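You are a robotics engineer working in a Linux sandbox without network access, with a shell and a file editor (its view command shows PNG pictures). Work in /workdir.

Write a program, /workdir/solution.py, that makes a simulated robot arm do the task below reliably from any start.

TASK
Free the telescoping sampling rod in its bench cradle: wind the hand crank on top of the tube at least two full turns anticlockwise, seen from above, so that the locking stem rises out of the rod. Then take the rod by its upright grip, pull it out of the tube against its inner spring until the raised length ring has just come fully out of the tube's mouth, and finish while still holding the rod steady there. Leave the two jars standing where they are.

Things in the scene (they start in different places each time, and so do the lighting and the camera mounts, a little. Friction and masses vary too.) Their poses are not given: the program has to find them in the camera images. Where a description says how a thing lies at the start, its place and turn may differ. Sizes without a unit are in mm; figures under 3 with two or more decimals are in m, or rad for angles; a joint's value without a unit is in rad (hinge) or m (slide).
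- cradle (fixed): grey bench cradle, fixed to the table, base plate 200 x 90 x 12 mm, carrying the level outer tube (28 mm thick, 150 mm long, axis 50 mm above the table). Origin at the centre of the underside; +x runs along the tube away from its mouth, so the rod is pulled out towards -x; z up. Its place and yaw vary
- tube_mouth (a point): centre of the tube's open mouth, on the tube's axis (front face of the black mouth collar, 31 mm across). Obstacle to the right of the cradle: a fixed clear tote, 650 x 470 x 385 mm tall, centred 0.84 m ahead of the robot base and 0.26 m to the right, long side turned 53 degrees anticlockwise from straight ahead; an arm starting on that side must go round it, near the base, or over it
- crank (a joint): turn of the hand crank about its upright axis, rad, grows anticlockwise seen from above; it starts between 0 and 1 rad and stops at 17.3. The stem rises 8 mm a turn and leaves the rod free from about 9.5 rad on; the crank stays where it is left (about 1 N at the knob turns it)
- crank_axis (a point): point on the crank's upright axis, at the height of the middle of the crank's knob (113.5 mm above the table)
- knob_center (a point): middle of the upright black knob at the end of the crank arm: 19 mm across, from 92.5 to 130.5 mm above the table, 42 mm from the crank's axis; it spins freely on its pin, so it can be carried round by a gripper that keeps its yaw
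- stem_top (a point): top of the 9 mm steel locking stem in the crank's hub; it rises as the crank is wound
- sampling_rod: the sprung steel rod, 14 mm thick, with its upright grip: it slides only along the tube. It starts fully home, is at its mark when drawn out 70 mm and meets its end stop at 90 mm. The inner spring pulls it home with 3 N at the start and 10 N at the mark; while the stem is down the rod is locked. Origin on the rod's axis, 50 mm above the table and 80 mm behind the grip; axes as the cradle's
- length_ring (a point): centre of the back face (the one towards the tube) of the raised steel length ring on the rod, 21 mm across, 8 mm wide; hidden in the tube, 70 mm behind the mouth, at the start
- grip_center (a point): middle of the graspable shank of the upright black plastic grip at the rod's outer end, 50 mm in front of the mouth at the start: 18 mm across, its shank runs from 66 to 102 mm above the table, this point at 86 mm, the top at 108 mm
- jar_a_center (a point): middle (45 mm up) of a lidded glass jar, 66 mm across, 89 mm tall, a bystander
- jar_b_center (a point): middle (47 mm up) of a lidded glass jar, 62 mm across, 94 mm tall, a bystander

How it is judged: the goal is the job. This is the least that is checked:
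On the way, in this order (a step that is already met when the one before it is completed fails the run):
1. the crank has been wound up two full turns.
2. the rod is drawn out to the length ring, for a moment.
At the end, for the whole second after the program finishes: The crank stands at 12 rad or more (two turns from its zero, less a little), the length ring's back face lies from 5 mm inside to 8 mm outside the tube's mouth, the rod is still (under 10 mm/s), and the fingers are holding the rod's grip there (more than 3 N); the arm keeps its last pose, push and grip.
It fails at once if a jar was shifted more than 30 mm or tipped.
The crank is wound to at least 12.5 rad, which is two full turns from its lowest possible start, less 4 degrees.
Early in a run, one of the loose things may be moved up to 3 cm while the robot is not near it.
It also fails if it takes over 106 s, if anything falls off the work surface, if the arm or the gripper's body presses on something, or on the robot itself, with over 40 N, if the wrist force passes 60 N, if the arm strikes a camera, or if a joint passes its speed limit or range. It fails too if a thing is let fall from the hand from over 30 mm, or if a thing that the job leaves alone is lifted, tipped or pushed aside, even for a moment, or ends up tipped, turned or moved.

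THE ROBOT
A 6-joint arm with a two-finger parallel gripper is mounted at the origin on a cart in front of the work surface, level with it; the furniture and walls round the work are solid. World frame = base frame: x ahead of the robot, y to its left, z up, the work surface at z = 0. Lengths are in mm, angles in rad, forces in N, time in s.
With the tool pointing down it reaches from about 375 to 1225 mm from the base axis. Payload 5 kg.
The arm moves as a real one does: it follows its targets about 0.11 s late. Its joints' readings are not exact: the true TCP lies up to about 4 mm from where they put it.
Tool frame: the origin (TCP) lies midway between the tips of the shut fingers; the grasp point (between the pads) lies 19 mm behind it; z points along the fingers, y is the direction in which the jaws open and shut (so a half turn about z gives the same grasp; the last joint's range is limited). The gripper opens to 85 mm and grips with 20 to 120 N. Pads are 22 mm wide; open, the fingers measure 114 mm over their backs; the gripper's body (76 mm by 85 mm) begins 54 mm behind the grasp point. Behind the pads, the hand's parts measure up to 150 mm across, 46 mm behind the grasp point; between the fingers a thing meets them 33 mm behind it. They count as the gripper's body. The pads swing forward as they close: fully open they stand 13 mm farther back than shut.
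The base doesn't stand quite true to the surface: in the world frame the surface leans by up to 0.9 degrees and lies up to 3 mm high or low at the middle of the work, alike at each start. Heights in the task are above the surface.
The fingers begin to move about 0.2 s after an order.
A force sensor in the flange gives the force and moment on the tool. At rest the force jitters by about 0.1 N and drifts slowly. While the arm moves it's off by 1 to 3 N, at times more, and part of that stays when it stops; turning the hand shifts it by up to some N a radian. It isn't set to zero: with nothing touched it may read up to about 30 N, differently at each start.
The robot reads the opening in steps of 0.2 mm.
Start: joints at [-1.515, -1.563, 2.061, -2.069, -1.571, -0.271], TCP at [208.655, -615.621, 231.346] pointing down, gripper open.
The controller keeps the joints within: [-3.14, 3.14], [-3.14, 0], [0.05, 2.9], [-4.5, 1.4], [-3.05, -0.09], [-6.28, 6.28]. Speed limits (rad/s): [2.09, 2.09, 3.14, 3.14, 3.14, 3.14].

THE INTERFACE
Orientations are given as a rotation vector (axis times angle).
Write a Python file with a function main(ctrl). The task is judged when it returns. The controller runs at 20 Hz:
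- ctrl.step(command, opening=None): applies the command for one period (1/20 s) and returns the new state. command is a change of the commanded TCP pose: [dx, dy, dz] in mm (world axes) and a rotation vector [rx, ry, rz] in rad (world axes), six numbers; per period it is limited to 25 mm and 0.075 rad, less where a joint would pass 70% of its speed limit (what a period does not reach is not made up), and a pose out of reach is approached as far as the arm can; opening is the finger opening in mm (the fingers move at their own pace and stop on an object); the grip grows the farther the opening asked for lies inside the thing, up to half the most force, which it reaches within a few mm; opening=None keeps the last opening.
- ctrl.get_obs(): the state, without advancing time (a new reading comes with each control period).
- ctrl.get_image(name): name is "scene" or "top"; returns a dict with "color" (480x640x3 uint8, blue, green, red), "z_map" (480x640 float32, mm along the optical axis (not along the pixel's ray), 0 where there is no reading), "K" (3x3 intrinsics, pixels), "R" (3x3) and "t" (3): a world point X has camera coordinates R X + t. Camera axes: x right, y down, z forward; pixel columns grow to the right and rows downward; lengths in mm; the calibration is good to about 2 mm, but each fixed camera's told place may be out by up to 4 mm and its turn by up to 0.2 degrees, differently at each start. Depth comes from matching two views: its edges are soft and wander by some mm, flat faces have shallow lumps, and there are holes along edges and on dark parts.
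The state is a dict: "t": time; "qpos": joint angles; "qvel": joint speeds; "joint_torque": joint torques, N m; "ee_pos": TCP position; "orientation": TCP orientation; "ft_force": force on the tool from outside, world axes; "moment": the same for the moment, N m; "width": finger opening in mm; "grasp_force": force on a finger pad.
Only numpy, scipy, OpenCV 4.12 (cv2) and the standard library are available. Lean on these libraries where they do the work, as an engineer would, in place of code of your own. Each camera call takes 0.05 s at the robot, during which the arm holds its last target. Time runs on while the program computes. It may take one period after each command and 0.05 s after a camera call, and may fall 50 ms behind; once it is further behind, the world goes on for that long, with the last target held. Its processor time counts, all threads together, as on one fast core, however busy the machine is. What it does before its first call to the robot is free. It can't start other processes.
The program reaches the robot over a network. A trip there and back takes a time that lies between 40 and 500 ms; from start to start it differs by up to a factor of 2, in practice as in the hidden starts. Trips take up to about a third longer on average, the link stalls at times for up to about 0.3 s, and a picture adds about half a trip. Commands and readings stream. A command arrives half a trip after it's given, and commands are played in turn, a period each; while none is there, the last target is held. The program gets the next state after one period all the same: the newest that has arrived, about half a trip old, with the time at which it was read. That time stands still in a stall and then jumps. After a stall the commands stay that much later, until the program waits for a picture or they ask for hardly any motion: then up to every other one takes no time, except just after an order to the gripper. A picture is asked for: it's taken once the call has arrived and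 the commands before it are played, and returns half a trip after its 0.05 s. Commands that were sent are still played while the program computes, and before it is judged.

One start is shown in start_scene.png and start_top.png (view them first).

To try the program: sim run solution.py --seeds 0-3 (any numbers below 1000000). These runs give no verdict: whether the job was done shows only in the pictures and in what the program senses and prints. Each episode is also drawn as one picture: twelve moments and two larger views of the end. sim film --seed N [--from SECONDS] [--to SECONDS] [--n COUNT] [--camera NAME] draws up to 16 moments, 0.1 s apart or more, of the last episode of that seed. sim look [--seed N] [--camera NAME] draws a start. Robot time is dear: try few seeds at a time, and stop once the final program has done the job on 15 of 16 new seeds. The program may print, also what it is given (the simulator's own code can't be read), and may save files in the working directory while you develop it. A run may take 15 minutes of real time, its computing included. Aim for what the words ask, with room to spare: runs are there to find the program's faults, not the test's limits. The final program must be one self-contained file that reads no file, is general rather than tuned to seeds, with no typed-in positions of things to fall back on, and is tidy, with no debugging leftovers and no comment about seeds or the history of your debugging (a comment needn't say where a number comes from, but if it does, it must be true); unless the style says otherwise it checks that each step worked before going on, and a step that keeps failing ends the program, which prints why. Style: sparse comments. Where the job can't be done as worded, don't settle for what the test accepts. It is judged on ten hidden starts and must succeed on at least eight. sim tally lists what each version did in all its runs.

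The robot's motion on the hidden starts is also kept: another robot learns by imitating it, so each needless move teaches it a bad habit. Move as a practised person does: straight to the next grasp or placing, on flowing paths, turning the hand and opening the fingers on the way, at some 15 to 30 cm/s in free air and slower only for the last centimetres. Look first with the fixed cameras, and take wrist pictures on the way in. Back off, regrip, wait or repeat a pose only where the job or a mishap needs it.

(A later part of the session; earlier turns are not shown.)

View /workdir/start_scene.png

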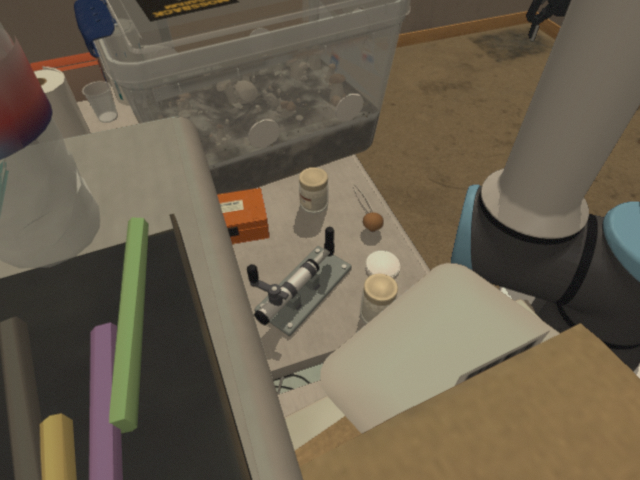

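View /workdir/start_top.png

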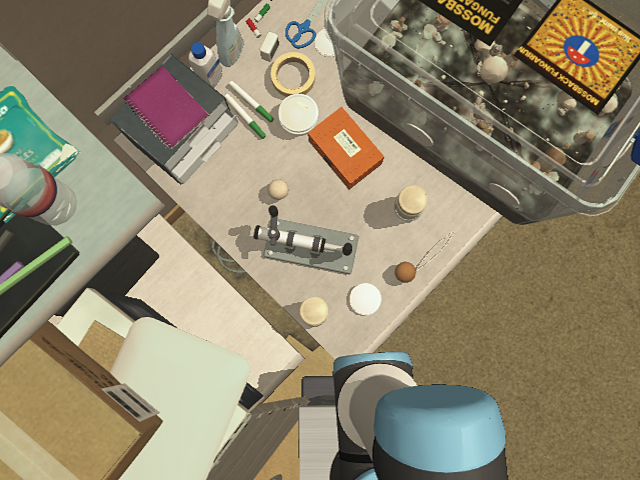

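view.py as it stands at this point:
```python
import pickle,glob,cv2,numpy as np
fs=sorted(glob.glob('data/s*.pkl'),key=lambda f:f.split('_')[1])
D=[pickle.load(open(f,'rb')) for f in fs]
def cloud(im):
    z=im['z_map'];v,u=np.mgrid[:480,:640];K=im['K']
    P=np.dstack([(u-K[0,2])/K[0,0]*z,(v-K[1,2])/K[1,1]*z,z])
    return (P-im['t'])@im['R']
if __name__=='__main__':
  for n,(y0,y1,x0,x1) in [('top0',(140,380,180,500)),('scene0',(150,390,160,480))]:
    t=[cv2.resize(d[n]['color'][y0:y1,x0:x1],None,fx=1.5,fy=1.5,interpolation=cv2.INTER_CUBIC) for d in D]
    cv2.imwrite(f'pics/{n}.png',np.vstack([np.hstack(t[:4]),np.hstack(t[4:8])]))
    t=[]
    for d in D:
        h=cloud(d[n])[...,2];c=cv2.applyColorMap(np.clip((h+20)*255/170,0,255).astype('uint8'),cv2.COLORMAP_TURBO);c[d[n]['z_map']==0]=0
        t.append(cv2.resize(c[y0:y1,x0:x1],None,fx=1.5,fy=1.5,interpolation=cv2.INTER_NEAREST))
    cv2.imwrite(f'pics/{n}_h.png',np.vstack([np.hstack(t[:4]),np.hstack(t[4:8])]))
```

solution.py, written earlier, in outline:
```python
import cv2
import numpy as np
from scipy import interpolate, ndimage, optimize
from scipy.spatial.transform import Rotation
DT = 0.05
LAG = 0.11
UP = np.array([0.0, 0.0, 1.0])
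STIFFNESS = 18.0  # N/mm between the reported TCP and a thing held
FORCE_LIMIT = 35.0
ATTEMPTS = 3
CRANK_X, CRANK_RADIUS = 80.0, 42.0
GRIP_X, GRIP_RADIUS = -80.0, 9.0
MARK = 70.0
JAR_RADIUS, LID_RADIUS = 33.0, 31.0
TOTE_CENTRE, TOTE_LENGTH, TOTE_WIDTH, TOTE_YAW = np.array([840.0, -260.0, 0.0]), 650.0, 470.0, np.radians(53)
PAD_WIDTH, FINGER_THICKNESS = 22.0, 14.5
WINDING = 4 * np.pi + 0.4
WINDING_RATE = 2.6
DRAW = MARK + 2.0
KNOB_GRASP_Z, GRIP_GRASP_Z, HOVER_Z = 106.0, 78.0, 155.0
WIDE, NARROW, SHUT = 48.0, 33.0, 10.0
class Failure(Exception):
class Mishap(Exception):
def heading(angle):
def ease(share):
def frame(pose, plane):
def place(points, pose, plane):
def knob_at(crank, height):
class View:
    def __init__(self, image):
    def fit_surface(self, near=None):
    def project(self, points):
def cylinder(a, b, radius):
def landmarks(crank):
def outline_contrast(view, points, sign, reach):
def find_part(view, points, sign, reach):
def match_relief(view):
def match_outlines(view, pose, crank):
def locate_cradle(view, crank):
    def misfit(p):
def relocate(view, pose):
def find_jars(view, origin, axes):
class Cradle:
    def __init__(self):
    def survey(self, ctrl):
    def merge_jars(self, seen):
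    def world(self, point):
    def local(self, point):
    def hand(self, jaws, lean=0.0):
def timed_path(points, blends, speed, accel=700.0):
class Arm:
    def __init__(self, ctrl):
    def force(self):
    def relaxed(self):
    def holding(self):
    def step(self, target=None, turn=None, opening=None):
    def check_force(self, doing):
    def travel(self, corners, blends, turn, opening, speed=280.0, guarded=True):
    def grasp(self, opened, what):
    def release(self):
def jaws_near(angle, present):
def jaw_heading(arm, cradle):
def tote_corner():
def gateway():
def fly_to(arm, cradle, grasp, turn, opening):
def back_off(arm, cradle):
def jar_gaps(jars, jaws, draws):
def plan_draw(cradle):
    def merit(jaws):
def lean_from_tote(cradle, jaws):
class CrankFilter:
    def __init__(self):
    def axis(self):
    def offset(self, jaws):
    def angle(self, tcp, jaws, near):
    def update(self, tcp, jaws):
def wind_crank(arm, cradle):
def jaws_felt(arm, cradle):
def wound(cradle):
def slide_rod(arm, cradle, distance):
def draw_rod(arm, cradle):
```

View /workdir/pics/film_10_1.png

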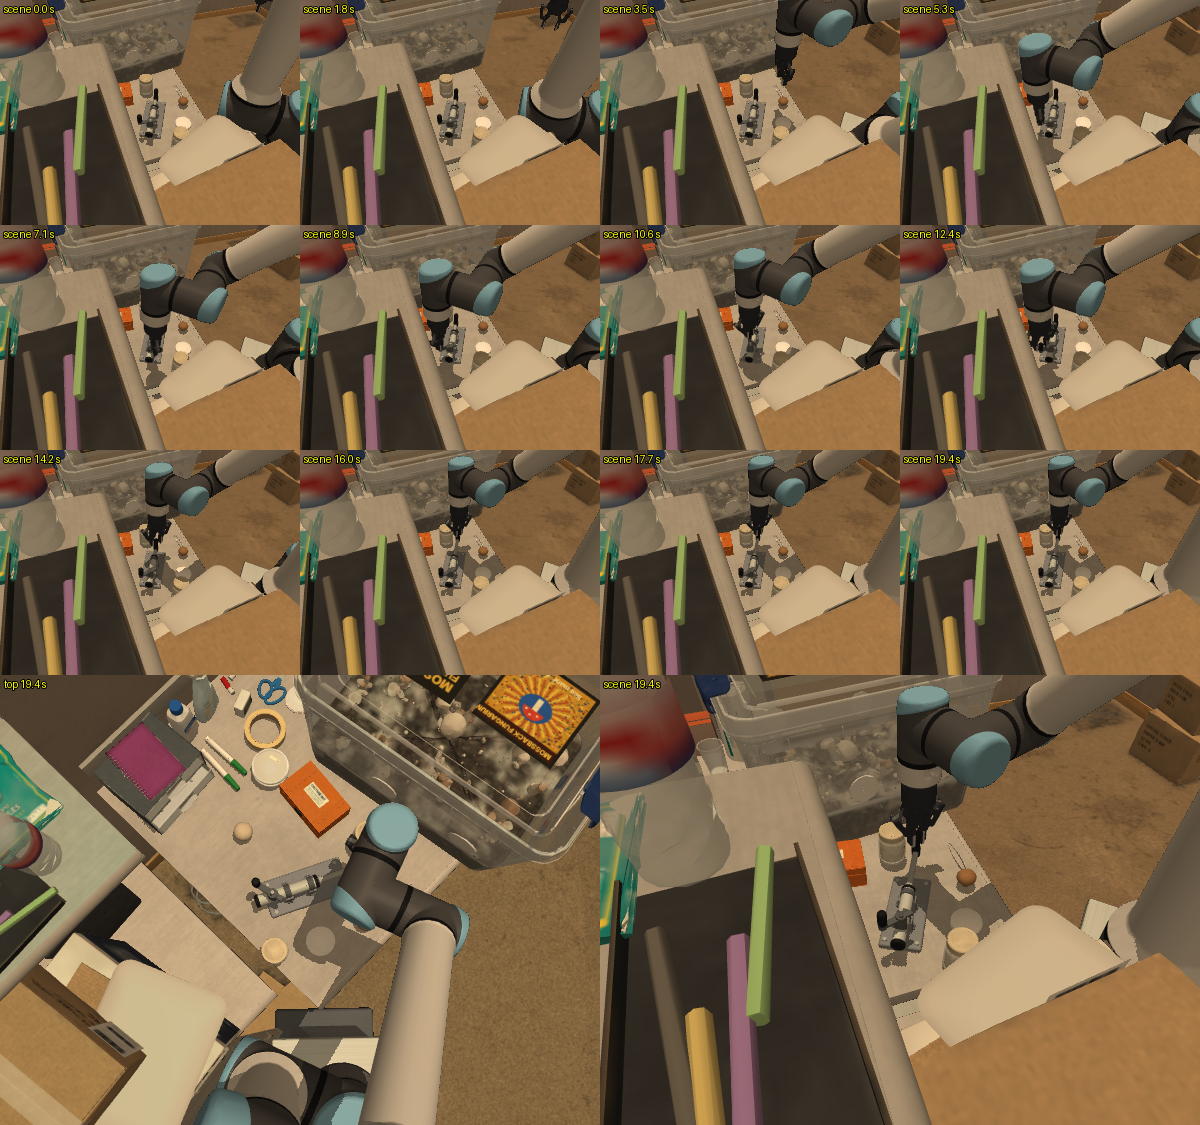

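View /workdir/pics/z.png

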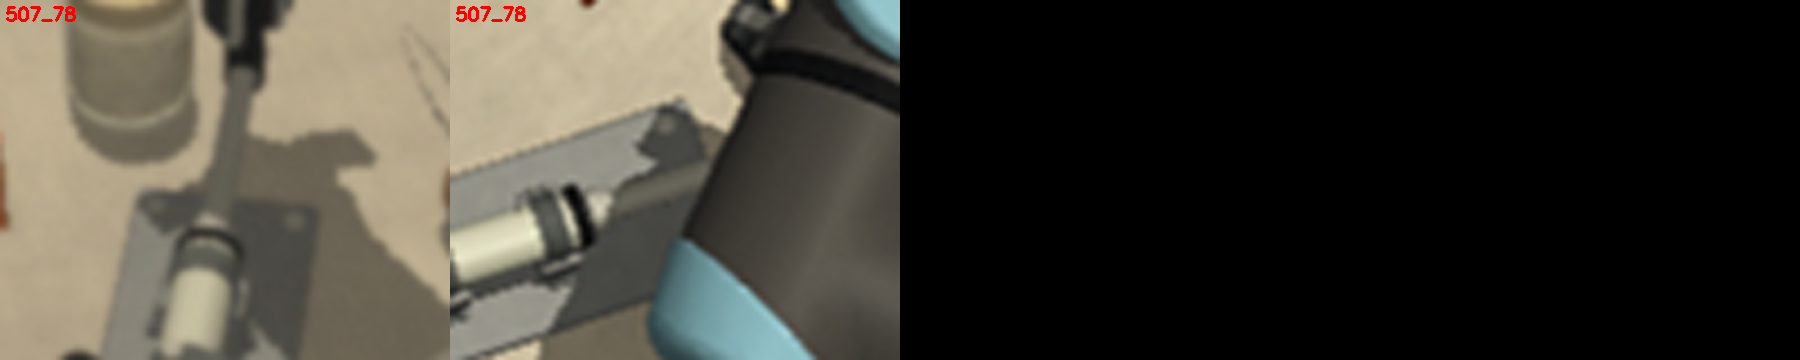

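```bash
cd /workdir; for s in $(seq 0 79); do sim look --seed $s --camera top >/dev/null; done; cat > survey.py <<'E'
from view import D
from solution import *
ref=D[3]['top0'];v0=View(ref);v0.fit_surface(np.array([520,80.]))
sift=cv2.SIFT_create();m=np.zeros((480,640),'uint8');m[:170,100:400]=255;m[200:340,100:260]=255
k0,d0=sift.detectAndCompute(ref['color'],m)
R=[]
for s in range(80):
    im=cv2.imread(f'pics/look_{s}.png');k,d=sift.detectAndCompute(im,None)
    g=[a for a,b in cv2.BFMatcher().knnMatch(d0,d,2) if a.distance<.75*b.distance]
    H,_=cv2.estimateAffinePartial2D(np.float32([k[a.trainIdx].pt for a in g]),np.float32([k0[a.queryIdx].pt for a in g]),ransacReprojThreshold=2)
    w=cv2.warpAffine(im,H,(640,480),flags=cv2.INTER_CUBIC)
    v0.darkness=-np.log(w.max(2).astype('f4')+25)
    sc,p=max(match_outlines(v0,np.array([x,y,a]),.5) for x in(470,570) for y in(20,110,200) for a in(1.25,1.57,1.9))
    o,A=frame(p,v0.plane)
    f=w.astype('f4');yel=(f[...,1]-f[...,0])/(f[...,1]+20)*(f[...,2]<f[...,1]*1.25)*(f[...,1]>130)
    K=np.zeros((41,41),'f4');cv2.circle(K,(20,20),19,-1,-1);cv2.circle(K,(20,20),14,1,-1);K-=K.mean()*0;K[K<0]*=K[K>0].sum()/-K[K<0].sum()
    r=cv2.filter2D(yel,-1,K)[130:240,370:470];u=np.array(cv2.minMaxLoc(r)[3])+[370,130]
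    c=-v0.R.T@v0.t;ray=v0.R.T@np.linalg.solve(v0.K,[*u,1]);J=((c+ray*(o[2]+87-c[2])/ray[2]-o)@A)[:2]
    cr=Cradle();cr.origin,cr.axes,cr.jars=o,A,[J];j,fr=plan_draw(cr)
    co,n=tote_corner();gap=jar_gaps([J],j,np.linspace(0,72,50)).min()
    print(s,'%.1f'%sc,np.round(p,2),J.round(),'jaws %.1f free %.0f gap %.0f tote %.0f'%(j,fr,gap,(cr.world([-152,0,78])-co)@n), '<<<' if gap<12 else '')
E
python3 survey.py
```

```text
[ WARN:0@1.414] global loadsave.cpp:275 findDecoder imread_('pics/look_0.png'): can't open/read file: check file path/integrity
Traceback (most recent call last):
  File "/workdir/survey.py", line 8, in <module>
    im=cv2.imread(f'pics/look_{s}.png');k,d=sift.detectAndCompute(im,None)
                                            ~~~~~~~~~~~~~~~~~~~~~^^^^^^^^^
cv2.error: OpenCV(4.12.0) /io/opencv/modules/features2d/src/sift.dispatch.cpp:512: error: (-5:Bad argument) image is empty or has incorrect depth (!=CV_8U) in function 'detectAndCompute'
```

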